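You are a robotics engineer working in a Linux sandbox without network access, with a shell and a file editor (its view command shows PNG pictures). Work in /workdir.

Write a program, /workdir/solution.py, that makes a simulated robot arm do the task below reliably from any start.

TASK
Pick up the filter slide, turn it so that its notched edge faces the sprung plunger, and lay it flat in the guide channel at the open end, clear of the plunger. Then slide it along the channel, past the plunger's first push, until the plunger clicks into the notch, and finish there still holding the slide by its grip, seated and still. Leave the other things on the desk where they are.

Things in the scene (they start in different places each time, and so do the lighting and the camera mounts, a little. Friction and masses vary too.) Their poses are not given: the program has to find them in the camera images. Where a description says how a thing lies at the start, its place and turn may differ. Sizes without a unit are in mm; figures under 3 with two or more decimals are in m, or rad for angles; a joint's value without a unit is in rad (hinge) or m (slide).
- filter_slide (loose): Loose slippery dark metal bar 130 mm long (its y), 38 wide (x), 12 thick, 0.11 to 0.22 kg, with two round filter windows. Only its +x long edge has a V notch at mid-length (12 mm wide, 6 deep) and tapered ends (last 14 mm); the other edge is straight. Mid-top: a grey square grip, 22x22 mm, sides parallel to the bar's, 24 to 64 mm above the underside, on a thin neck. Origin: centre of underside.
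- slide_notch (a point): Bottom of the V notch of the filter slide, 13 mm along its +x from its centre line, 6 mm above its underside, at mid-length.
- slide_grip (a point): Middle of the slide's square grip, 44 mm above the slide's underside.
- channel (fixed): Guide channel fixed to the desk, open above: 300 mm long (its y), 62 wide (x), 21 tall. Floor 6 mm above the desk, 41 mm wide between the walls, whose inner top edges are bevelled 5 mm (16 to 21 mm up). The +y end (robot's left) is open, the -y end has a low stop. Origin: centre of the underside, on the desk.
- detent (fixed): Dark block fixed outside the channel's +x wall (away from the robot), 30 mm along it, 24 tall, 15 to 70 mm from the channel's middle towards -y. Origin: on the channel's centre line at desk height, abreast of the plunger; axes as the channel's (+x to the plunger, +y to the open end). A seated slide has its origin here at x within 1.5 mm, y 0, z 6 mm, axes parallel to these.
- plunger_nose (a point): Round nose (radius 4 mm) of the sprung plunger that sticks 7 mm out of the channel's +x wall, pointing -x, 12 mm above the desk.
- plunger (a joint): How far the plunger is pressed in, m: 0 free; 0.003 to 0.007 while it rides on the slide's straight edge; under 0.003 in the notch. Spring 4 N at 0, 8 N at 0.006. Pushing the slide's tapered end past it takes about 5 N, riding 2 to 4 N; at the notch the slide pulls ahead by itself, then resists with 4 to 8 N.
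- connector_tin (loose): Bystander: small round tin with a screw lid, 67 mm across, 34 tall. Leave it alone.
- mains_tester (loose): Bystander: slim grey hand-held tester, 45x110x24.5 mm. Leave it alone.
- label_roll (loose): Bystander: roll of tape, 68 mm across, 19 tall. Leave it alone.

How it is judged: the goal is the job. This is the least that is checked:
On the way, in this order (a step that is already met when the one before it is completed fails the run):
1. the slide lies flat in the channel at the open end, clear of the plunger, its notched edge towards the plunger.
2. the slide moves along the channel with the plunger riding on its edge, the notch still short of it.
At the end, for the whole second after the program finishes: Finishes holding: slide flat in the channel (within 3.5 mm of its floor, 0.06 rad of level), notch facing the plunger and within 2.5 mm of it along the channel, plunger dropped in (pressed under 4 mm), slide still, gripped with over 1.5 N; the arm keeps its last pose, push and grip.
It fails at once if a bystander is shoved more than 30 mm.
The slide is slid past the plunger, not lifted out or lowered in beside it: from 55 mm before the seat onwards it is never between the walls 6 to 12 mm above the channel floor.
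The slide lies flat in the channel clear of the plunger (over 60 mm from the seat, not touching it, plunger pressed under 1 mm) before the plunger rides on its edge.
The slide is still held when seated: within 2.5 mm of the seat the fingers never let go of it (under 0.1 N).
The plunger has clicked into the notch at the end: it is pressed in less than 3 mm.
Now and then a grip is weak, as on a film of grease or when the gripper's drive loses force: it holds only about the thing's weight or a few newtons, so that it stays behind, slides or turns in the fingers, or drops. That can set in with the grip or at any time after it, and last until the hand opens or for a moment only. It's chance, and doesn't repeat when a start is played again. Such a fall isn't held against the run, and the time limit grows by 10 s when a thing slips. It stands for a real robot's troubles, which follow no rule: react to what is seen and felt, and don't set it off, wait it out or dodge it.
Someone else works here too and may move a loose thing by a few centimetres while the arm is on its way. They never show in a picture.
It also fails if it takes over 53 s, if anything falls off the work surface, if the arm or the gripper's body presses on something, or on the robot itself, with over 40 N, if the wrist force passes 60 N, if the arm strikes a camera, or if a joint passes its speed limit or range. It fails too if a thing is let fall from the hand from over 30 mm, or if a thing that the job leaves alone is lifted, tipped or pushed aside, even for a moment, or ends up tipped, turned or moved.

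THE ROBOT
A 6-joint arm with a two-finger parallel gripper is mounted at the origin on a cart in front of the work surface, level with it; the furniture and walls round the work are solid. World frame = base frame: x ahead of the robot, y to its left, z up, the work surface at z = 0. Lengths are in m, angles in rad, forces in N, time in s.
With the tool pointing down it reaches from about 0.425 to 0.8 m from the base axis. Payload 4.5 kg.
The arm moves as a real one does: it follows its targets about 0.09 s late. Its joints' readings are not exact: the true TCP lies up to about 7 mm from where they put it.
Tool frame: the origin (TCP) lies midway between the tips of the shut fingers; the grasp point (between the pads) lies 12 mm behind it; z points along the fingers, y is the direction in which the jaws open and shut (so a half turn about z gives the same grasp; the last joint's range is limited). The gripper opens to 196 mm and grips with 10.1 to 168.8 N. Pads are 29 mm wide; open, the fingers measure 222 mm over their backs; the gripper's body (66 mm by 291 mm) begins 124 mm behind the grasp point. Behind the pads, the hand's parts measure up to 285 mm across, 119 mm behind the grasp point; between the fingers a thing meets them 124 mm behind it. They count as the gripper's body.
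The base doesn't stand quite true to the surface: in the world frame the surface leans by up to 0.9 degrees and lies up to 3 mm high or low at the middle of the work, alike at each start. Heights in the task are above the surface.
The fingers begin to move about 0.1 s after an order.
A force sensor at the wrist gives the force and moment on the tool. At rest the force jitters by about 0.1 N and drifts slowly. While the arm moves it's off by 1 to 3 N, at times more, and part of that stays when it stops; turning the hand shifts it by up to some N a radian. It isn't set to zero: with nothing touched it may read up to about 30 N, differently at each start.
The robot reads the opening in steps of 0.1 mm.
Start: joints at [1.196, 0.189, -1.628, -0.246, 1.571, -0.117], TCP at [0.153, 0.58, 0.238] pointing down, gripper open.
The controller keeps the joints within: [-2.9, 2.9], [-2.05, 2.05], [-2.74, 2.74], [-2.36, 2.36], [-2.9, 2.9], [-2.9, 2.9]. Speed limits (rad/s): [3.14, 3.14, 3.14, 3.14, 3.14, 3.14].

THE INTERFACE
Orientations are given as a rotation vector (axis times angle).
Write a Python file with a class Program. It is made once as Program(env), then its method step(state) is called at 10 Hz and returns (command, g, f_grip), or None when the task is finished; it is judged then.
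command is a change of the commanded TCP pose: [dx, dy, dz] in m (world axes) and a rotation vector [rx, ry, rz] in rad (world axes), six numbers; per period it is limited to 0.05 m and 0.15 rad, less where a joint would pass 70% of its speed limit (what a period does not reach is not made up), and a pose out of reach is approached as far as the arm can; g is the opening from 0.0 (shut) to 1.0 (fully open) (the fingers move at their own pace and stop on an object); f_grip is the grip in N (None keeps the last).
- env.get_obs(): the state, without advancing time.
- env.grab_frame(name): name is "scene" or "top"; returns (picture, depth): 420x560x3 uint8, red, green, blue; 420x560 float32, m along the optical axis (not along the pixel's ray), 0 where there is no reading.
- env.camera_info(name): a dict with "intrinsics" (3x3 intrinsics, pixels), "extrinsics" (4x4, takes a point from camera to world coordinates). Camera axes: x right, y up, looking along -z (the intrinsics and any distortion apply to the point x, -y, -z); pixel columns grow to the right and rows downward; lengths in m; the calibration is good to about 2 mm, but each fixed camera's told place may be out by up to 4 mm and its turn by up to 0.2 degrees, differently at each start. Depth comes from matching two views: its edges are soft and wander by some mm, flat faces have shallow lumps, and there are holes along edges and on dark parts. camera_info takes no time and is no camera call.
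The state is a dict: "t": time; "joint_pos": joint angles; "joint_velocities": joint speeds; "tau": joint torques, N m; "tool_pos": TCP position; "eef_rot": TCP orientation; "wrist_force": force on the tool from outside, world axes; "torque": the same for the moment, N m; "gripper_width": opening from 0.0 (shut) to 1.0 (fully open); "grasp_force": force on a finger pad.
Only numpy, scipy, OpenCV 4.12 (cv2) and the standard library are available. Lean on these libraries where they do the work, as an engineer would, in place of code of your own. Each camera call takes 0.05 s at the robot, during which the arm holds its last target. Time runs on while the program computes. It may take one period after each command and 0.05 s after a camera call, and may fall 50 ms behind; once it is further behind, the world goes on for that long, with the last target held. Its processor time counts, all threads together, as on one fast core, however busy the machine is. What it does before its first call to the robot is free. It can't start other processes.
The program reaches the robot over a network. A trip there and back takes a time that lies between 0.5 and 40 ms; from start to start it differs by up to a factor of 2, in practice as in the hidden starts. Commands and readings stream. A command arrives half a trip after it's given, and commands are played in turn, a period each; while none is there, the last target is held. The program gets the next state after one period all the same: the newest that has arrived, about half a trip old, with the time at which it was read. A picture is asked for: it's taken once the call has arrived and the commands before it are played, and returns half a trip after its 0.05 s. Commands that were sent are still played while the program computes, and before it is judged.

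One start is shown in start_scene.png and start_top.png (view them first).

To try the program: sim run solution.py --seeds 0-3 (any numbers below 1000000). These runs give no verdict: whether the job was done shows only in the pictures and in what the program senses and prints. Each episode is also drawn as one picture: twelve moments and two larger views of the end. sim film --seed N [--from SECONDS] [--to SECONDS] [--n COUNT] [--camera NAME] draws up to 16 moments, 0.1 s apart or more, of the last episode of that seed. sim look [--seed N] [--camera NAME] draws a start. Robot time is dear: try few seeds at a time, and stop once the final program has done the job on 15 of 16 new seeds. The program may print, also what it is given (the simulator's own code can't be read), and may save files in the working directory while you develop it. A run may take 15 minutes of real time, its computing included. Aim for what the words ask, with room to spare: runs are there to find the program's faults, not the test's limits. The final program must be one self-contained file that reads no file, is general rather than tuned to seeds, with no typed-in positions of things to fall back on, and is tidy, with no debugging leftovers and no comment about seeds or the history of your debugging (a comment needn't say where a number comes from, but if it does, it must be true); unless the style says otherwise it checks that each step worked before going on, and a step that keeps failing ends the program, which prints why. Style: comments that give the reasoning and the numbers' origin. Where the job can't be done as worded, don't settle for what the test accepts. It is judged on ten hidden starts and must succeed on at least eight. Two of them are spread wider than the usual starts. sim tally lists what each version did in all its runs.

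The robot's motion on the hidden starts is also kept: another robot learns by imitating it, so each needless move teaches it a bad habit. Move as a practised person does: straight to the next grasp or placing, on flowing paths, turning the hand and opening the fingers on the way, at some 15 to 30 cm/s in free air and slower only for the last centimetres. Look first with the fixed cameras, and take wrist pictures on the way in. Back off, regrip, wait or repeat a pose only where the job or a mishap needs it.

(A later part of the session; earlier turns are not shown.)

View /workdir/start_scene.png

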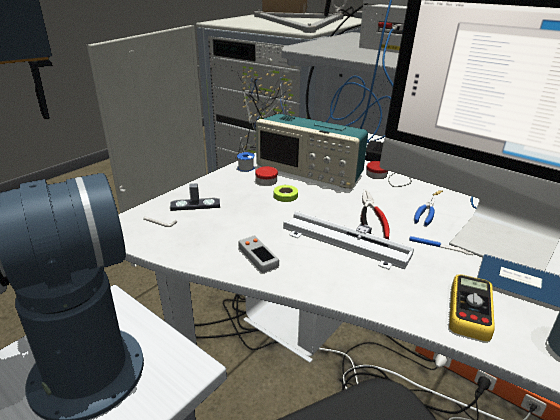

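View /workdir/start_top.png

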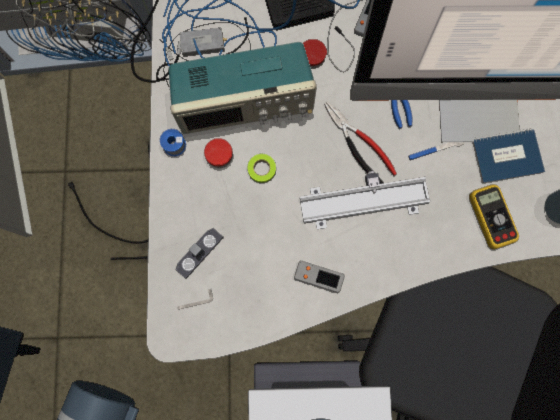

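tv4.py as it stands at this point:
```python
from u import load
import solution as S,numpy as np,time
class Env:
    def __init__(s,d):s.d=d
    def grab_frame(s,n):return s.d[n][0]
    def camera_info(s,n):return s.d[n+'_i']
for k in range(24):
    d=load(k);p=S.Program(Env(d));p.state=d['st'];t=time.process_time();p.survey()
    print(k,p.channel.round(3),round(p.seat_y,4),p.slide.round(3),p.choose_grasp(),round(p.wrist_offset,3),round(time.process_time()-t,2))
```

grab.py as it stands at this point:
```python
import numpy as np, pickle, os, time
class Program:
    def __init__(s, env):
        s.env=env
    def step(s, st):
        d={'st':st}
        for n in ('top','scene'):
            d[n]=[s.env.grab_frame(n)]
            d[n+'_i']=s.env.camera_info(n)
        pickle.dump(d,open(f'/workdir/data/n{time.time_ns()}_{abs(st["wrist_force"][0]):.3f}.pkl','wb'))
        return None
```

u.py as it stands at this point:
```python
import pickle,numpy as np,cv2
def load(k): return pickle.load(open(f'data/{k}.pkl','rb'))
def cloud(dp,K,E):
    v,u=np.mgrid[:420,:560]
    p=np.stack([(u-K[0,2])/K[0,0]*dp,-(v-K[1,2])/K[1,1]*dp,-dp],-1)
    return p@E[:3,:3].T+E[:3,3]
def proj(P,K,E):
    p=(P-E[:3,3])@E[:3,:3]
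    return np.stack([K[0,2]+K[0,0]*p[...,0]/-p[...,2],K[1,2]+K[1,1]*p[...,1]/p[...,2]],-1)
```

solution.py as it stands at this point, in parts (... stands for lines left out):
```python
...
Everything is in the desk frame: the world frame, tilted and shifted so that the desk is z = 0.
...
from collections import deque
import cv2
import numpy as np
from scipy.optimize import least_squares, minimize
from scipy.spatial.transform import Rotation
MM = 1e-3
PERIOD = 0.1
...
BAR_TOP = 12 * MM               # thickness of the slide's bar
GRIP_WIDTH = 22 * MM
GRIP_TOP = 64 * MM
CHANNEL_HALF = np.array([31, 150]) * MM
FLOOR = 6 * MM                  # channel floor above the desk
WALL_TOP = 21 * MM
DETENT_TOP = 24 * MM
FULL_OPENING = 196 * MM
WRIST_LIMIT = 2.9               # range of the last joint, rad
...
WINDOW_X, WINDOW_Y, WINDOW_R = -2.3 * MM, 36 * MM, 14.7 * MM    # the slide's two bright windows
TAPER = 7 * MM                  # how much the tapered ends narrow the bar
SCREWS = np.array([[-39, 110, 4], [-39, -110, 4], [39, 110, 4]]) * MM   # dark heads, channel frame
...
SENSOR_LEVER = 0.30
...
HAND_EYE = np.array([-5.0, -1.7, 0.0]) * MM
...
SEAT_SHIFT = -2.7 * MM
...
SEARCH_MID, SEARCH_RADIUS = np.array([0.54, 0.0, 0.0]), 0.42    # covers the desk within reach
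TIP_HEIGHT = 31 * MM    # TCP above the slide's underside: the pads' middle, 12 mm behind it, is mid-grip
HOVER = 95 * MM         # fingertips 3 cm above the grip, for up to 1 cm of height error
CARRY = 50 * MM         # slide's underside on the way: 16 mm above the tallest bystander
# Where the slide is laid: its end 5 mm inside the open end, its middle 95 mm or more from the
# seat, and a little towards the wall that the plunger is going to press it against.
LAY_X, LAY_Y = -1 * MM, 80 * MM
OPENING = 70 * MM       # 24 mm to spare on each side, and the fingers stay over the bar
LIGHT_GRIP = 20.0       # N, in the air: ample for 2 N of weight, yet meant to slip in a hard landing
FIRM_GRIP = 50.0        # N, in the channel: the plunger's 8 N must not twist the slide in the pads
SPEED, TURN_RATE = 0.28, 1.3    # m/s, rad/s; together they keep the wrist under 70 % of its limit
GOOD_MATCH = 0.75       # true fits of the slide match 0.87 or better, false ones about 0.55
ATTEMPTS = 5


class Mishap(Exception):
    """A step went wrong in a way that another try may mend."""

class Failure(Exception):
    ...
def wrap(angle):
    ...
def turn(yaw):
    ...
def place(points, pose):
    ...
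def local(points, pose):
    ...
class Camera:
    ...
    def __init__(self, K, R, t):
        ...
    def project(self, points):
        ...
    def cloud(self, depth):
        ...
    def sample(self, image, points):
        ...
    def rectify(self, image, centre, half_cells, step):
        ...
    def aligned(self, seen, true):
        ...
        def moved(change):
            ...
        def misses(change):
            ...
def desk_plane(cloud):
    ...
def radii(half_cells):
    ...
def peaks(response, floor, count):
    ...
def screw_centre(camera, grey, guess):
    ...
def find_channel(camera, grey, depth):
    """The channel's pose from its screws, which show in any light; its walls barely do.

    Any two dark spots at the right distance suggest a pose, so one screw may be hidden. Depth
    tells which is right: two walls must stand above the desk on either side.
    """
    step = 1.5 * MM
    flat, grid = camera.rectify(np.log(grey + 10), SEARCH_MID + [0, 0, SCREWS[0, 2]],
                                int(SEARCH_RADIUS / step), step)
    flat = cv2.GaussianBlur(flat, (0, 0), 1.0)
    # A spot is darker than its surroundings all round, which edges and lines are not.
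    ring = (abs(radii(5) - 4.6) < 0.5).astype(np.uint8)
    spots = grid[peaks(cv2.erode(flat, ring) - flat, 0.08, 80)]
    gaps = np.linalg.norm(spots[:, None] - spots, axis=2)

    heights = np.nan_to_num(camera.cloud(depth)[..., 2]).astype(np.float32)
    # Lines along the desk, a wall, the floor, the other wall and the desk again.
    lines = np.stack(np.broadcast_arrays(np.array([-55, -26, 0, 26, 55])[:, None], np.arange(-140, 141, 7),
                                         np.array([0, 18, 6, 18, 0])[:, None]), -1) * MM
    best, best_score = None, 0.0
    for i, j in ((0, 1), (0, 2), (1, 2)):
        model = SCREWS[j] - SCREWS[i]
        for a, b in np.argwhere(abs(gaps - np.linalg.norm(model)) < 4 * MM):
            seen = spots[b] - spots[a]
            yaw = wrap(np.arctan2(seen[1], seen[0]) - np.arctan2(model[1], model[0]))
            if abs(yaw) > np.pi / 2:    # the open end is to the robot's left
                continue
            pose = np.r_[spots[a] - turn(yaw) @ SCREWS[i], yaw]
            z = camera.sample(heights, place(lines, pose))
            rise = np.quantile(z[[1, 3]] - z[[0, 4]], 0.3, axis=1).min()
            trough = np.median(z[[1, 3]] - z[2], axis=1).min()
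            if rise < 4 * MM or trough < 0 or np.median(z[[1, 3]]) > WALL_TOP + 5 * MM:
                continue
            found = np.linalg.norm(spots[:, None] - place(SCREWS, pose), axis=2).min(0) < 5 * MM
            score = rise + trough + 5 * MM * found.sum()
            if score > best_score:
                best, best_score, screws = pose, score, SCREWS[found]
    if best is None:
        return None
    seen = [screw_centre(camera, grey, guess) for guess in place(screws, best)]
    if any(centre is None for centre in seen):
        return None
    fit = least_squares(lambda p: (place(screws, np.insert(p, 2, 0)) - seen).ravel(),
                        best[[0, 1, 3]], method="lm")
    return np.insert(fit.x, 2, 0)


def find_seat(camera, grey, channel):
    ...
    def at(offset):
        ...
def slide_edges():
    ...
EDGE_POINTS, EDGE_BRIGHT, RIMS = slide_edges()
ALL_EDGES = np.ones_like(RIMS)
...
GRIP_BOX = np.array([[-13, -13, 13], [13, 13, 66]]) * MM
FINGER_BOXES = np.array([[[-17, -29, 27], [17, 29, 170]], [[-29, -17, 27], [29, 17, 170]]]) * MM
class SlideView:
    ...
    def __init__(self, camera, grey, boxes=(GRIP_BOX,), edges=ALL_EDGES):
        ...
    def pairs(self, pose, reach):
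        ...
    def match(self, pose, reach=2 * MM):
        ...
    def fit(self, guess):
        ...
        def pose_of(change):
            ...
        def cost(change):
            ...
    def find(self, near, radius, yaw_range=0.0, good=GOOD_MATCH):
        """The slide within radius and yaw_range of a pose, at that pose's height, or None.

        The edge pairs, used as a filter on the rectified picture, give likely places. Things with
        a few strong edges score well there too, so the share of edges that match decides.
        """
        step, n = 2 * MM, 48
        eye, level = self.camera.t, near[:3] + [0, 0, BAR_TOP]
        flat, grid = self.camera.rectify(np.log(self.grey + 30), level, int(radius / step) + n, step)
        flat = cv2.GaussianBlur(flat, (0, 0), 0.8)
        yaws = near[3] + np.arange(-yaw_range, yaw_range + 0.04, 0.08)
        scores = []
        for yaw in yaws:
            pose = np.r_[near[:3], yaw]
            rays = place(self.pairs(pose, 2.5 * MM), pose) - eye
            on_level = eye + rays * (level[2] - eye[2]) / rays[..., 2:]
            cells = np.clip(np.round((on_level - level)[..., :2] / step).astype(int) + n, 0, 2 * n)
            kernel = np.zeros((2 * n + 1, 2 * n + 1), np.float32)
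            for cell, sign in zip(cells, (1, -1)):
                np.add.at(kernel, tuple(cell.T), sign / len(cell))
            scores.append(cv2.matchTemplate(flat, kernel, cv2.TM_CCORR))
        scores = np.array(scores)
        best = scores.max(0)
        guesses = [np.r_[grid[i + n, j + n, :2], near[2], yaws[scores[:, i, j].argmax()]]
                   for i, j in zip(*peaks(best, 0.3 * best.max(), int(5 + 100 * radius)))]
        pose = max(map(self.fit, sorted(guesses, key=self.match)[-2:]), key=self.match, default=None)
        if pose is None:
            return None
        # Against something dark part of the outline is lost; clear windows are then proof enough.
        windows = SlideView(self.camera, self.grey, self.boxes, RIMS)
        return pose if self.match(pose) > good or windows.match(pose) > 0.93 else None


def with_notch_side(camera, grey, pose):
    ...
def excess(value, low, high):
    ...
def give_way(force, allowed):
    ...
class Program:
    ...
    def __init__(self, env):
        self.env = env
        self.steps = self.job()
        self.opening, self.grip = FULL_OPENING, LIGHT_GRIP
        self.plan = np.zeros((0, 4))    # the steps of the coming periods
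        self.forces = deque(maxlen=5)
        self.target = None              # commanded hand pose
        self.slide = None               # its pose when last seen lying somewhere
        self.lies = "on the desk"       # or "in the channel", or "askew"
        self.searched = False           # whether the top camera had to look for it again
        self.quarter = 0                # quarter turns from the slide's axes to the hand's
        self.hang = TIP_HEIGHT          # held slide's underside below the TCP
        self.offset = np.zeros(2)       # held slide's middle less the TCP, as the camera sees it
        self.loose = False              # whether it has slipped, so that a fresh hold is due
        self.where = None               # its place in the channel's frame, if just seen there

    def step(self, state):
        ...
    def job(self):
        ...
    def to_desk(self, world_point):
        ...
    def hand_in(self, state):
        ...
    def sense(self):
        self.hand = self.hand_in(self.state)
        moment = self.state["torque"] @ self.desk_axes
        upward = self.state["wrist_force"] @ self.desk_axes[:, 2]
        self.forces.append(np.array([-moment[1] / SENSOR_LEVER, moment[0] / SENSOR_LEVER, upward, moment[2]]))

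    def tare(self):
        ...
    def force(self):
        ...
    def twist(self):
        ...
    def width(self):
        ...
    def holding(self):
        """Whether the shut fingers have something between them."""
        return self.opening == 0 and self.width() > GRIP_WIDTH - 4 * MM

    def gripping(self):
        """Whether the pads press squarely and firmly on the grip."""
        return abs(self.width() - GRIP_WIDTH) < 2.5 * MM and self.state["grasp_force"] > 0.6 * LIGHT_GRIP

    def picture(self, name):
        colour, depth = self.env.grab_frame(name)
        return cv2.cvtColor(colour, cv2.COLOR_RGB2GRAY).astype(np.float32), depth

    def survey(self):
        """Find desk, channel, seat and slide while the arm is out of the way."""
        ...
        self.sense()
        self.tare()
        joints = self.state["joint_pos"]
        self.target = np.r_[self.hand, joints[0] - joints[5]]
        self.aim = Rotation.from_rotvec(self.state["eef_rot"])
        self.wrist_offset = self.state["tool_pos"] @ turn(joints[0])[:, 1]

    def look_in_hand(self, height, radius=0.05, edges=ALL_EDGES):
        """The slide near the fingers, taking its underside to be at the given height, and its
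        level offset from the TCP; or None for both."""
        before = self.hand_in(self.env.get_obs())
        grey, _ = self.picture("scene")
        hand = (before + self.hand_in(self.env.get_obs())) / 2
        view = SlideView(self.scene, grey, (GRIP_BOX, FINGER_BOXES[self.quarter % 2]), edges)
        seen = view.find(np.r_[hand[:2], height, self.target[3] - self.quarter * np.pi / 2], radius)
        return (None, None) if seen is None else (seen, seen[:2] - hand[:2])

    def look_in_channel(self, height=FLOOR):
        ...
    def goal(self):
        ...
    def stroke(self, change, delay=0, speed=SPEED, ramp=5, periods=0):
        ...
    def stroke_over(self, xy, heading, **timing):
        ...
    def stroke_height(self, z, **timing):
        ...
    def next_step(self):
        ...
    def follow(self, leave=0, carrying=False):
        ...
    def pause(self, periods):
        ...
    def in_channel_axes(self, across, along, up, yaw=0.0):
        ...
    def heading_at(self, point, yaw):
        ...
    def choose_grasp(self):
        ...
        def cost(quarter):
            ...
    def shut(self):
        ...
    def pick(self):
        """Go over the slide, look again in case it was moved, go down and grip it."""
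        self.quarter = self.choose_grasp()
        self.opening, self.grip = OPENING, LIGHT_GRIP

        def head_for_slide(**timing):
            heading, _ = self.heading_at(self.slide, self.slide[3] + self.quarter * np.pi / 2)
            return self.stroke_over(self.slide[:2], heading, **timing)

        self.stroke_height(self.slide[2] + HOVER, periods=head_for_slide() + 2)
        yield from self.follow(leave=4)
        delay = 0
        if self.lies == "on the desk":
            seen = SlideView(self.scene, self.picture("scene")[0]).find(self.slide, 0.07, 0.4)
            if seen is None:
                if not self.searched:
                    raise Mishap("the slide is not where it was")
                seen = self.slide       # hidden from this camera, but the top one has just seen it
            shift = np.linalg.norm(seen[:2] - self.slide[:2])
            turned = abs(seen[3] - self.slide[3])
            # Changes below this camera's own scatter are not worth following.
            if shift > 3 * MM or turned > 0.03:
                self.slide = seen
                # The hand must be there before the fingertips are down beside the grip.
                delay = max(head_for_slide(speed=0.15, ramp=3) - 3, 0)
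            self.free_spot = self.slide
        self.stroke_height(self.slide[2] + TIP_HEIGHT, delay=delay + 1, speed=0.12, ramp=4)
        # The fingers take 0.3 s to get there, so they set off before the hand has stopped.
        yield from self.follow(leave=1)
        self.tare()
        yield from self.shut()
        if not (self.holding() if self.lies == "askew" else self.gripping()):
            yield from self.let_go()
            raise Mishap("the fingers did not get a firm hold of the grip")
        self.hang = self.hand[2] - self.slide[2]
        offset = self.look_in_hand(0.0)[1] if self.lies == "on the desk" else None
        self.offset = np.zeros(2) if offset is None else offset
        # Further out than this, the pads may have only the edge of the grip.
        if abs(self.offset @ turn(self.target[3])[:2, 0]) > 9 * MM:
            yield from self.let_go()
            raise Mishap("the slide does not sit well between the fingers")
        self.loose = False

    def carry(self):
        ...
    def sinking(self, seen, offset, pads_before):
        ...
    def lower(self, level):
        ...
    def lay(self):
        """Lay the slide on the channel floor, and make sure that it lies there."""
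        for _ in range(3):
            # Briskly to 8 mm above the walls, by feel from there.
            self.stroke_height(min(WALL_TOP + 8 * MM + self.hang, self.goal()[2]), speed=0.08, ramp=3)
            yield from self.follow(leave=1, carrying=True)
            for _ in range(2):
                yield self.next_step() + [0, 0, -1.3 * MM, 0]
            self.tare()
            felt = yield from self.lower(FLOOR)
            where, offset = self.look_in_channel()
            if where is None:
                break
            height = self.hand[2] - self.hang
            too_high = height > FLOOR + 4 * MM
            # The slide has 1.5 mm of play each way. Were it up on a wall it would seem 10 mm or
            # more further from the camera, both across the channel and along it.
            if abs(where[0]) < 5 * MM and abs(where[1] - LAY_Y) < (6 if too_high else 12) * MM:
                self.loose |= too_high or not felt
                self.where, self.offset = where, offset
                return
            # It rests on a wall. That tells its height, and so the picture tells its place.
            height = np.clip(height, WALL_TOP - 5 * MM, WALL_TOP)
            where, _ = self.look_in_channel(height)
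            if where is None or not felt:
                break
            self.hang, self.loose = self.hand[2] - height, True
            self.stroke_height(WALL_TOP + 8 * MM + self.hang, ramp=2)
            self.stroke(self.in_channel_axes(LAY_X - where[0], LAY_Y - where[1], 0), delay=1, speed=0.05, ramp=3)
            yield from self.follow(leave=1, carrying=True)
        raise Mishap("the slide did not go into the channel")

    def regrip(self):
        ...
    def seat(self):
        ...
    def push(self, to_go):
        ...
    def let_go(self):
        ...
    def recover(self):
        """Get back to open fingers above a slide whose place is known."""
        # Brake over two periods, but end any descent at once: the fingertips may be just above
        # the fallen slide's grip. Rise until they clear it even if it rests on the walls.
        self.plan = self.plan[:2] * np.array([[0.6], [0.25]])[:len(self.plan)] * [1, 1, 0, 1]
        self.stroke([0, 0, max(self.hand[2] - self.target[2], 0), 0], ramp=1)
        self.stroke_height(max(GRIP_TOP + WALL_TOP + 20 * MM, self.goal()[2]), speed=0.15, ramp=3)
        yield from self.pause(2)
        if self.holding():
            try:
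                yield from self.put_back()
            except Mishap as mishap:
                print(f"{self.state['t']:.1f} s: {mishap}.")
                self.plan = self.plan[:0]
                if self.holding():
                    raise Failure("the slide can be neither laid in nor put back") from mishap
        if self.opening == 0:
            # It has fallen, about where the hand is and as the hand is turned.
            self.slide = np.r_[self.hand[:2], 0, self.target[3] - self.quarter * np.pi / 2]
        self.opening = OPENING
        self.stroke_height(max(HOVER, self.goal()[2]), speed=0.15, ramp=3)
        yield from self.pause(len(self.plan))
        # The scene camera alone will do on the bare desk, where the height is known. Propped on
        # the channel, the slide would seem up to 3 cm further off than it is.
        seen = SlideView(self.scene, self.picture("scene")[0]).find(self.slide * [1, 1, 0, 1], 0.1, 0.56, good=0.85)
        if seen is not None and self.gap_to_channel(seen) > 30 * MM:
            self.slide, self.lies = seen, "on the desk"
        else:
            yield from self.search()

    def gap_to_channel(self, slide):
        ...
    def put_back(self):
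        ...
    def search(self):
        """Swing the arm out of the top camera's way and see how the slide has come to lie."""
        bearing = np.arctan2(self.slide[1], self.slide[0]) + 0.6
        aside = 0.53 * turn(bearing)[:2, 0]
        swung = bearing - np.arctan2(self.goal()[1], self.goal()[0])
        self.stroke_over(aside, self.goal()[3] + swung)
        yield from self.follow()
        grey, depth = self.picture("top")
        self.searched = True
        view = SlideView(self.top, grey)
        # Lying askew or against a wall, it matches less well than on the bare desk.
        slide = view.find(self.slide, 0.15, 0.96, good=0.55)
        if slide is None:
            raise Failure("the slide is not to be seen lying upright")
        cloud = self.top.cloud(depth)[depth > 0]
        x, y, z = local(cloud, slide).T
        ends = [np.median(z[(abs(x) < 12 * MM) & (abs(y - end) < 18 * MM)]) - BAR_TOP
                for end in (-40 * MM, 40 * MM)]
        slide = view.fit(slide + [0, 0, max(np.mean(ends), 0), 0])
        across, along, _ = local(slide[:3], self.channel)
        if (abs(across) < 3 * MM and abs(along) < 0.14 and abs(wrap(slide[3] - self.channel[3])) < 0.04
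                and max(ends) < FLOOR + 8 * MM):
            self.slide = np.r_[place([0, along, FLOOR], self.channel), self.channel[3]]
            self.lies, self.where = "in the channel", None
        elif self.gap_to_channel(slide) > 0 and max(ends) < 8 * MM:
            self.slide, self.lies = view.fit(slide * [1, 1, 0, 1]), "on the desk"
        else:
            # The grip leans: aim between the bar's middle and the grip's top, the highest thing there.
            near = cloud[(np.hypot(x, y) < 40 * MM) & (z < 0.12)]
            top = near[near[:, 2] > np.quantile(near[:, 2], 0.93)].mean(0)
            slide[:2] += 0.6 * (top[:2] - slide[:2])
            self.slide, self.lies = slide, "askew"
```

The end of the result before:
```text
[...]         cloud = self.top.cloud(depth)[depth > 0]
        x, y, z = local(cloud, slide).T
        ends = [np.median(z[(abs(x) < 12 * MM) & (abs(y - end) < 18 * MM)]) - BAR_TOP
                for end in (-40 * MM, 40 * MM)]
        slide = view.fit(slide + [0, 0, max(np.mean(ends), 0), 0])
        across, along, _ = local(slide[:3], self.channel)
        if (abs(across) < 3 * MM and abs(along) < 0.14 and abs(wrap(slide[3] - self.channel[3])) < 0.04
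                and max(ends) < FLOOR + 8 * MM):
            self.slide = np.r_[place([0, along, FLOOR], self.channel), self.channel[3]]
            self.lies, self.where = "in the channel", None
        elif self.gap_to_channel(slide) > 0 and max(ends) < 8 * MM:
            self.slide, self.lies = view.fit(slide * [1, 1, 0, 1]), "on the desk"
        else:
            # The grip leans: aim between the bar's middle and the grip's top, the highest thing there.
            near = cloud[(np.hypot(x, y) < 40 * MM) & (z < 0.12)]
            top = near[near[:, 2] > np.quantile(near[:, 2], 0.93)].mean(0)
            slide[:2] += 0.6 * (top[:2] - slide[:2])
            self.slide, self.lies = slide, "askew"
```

```bash
cd /workdir; python3 - <<'E'
s=open('solution.py').read()
def R(a,b,n=1):
    global s
    assert s.count(a)==n,(a,s.count(a))
    s=s.replace(a,b)
R('''        if pose is None:
            return None
        # Against something dark part of the outline is lost; clear windows are then proof enough.
        windows = SlideView(self.camera, self.grey, self.boxes, RIMS)
        return pose if self.match(pose) > good or windows.match(pose) > 0.93 else None
''','''        if pose is None or self.match(pose) > good:
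            return pose
        # Against something dark part of the outline is lost; two clear windows are then enough.
        windows = SlideView(self.camera, self.grey, self.boxes, RIMS)
        both_in_sight = windows.pairs(pose, 2 * MM).shape[1] > 0.8 * RIMS.sum()
        return pose if both_in_sight and windows.match(pose) > 0.93 else None
''')
R("rise < 4 * MM","rise < 3 * MM");R("5 * MM * found.sum()","10 * MM * found.sum()")
R("OPENING = 70 * MM       # 24 mm to spare on each side, and the fingers stay over the bar","OPENING = 56 * MM       # 17 mm to spare on each side; wider would reach towards bystanders")
R("# true fits of the slide match 0.87 or better, false ones about 0.55","# on the bare desk the slide's edges match 0.87 or better")
R("height, radius=0.05, edges=ALL_EDGES","height, edges=ALL_EDGES")
R('''        seen = view.find(np.r_[hand[:2], height, self.target[3] - self.quarter * np.pi / 2], radius)''','''        seen = view.find(np.r_[hand[:2], height, self.held_yaw()], 0.05)''')
R("np.r_[self.hand[:2], 0, self.target[3] - self.quarter * np.pi / 2]","np.r_[self.hand[:2], 0, self.held_yaw()]")
R('''    def picture(self''','''    def held_yaw(self):
        return self.target[3] - self.quarter * np.pi / 2

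    def picture(self''')
R('''        seen = SlideView(self.scene, self.picture("scene")[0]).find(self.slide * [1, 1, 0, 1], 0.1, 0.56, good=0.85)
''','''        view = SlideView(self.scene, self.picture("scene")[0])
        seen = view.find(self.slide * [1, 1, 0, 1], 0.1, 0.56, good=0.85)
''')
R('''            self.stroke(self.in_channel_axes(LAY_X - where[0], LAY_Y - where[1], 0), delay=1, speed=0.05, ramp=3)
''','''            shift = self.in_channel_axes(LAY_X - where[0], LAY_Y - where[1], 0)
            self.stroke(shift, delay=1, speed=0.05, ramp=3)
''')
R('''        self.forces.append(np.array([-moment[1] / SENSOR_LEVER, moment[0] / SENSOR_LEVER, upward, moment[2]]))
''','''        sideways = np.array([-moment[1], moment[0]]) / SENSOR_LEVER
        self.forces.append(np.r_[sideways, upward, moment[2]])
''')
R("take 0.3 s to get there","take nearly 0.3 s to get there")
R('''        self.forces = deque(maxlen=5)
''','''        self.forces = deque(maxlen=5)   # latest readings: force x, y, z and moment about z
''')
R('''"""Swing the arm out of the top camera's way and see how the slide has come to lie."""
''','''"""Swing the arm out of the top camera's way and see how the slide has come to lie."""
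        # 0.6 rad to the left at mid reach puts the hand 0.3 m from the slide, and out of both views.
''')
R("and out of both views.","hiding it from neither camera.")
R("        # 0.6 rad to the left at mid reach puts the hand 0.3 m from the slide, hiding it from neither camera.","        # 0.6 rad to the left at mid reach is 0.3 m away, twice what the gripper's body sticks out.")
open('solution.py','w').write(s)
E
OMP_NUM_THREADS=1 python3 tv4.py | wc -l; sim run solution.py --seeds 100-115 | sed 's/peaks.*limit)://'
```

```text
24
seed 100: ran (14.72 s, 0.28 s of it while the program computed)
   {'wrist_N': 6.85, 'joint_speed': 0.48}
  printed:
    The slide is seated: the plunger clicked into the notch.
seed 101: ran (16.19 s, 0.24 s of it while the program computed)
   {'wrist_N': 6.54, 'joint_speed': 0.36}
  printed:
    The slide is seated: the plunger clicked into the notch.
seed 102: ran (16.39 s, 0.27 s of it while the program computed)
   {'wrist_N': 7.35, 'joint_speed': 0.35}; upsets: ['filter_slide was moved 26 mm at 1.9 s']
  printed:
    The slide is seated: the plunger clicked into the notch.
seed 103: ran (21.51 s, 0.26 s of it while the program computed)
   {'wrist_N': 11.05, 'joint_speed': 0.21}; upsets: ['filter_slide was moved 18 mm at 1.7 s']
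  printed:
    12.5 s: no click was felt.
    14.1 s: the click came at the wrong place.
    17.1 s: no click was felt.
    18.9 s: the click came at the wrong place.
    20.2 s: the grip gave way while sliding.
    Giving up: the slide does not go home in the channel.
seed 104: ran (15.31 s, 0.18 s of it while the program computed)
   {'wrist_N': 6.48, 'joint_speed': 0.35}
  printed:
    The slide is seated: the plunger clicked into the notch.
seed 105: ran (23.18 s, 0.3 s of it while the program computed)
   {'wrist_N': 9.12, 'joint_speed': 0.51}; upsets: ['filter_slide was moved 29 mm at 2.3 s']
  printed:
    13.4 s: no click was felt.
    14.9 s: the click came at the wrong place.
    17.1 s: the click came at the wrong place.
    18.8 s: the click came at the wrong place.
    21.9 s: no click was felt.
    Giving up: the slide does not go home in the channel.
seed 106: ran (22.17 s, 0.3 s of it while the program computed)
   {'wrist_N': 11.73, 'joint_speed': 0.16}
  printed:
    12.8 s: no click was felt.
    14.3 s: the click came at the wrong place.
    16.1 s: the click came at the wrong place.
    19.2 s: no click was felt.
    20.8 s: the click came at the wrong place.
    Giving up: the slide does not go home in the channel.
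seed 107: ran (15.39 s, 0.38 s of it while the program computed)
   {'wrist_N': 12.85, 'joint_speed': 0.16}
  printed:
    The slide is seated: the plunger clicked into the notch.
seed 108: ran (14.46 s, 0.35 s of it while the program computed)
   {'wrist_N': 8.57, 'joint_speed': 0.18}; upsets: ['filter_slide was moved 27 mm at 1.9 s']
  printed:
    The slide is seated: the plunger clicked into the notch.
seed 109: ran (17.52 s, 0.18 s of it while the program computed)
   {'wrist_N': 6.2, 'joint_speed': 0.51}
  printed:
    4.1 s: the slide slipped out of the fingers.
    The slide is seated: the plunger clicked into the notch.
seed 110: ran (13.98 s, 0.24 s of it while the program computed)
   {'wrist_N': 8.6, 'joint_speed': 0.37}
  printed:
    The slide is seated: the plunger clicked into the notch.
seed 111: ran (14.63 s, 0.29 s of it while the program computed)
   {'wrist_N': 9.78, 'joint_speed': 0.27}
  printed:
    The slide is seated: the plunger clicked into the notch.
seed 112: ran (14.65 s, 0.22 s of it while the program computed)
   {'wrist_N': 8.4, 'joint_speed': 0.16}
  printed:
    The slide is seated: the plunger clicked into the notch.
seed 113: ran (14.64 s, 0.23 s of it while the program computed)
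   {'wrist_N': 6.55, 'joint_speed': 0.4}
  printed:
    The slide is seated: the plunger clicked into the notch.
seed 114: ran (17.08 s, 0.38 s of it while the program computed)
   {'wrist_N': 11.23, 'joint_speed': 0.46}
  printed:
    4.4 s: the slide slipped out of the fingers.
    The slide is seated: the plunger clicked into the notch.
seed 115: ran (27.4 s, 0.2 s of it while the program computed)
   {'wrist_N': 7.71, 'joint_speed': 0.45}
  printed:
    14.5 s: no click was felt.
    16.0 s: the click came at the wrong place.
    19.1 s: no click was felt.
    23.1 s: the slide does not come to rest in the notch.
    26.1 s: no click was felt.
    Giving up: the slide does not go home in the channel.
seed 100 drawn, picture: /workdir/pics/film_81_100.png
seed 101 drawn, picture: /workdir/pics/film_81_101.png
seed 102 drawn, picture: /workdir/pics/film_81_102.png
seed 103 drawn, picture: /workdir/pics/film_81_103.png
seed 104 drawn, picture: /workdir/pics/film_81_104.png
seed 105 drawn, picture: /workdir/pics/film_81_105.png
seed 106 drawn, picture: /workdir/pics/film_81_106.png
seed 107 drawn, picture: /workdir/pics/film_81_107.png
seed 108 drawn, picture: /workdir/pics/film_81_108.png
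seed 109 drawn, picture: /workdir/pics/film_81_109.png
seed 110 drawn, picture: /workdir/pics/film_81_110.png
seed 111 drawn, picture: /workdir/pics/film_81_111.png
seed 112 drawn, picture: /workdir/pics/film_81_112.png
seed 113 drawn, picture: /workdir/pics/film_81_113.png
seed 114 drawn, picture: /workdir/pics/film_81_114.png
seed 115 drawn, picture: /workdir/pics/film_81_115.png
16 run
```

```bash
cd /workdir; for s in 103 105 106 115; do sim run grab.py --seeds $s >/dev/null; mv data/n*.pkl data/$s.pkl; done; cat > tv7.py <<'E'
from u import load
import solution as S,numpy as np,cv2
class Env:
    def __init__(s,d):s.d=d
    def grab_frame(s,n):return s.d[n][0]
    def camera_info(s,n):return s.d[n+'_i']
out=[]
for k in (103,105,106,115):
    d=load(k);p=S.Program(Env(d));p.state=d['st'];p.survey();print(k,p.channel,p.seat_y,p.slide)
    X,Y=np.meshgrid(np.arange(.07,-.05,-.0004),np.arange(.16,-.16,-.0004),indexing='ij');r=[]
    for n,c in(('top',p.top),('scene',p.scene)):
        im=c.sample(d[n][0][0],S.place(np.stack([X,Y,0*X+.024],-1),p.channel));im[:,int((.16-p.seat_y)/.0004)]=(255,0,0);r.append(im)
    out.append(np.hstack(r))
cv2.imwrite('pics/a.png',np.vstack(out)[...,::-1])
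E
python3 tv7.py
```

View /workdir/pics/a.png

View /workdir/pics/film_81_106.png

```text
103 [ 0.44120707 -0.18134288  0.          0.18022317] -0.03545 [0.41520529 0.15198173 0.         0.87019052]
105 [ 0.56010468 -0.07397505  0.         -0.00228833] -0.0307 [ 0.4802104   0.2396176   0.         -1.63967091]
106 [ 0.57609849 -0.14992312  0.         -0.01789466] -0.0337 [0.47072956 0.26423769 0.         0.24040684]
115 [ 0.56028867 -0.10973804  0.          0.15754121] -0.03595 [0.48114703 0.13160856 0.         3.9324348 ]
```

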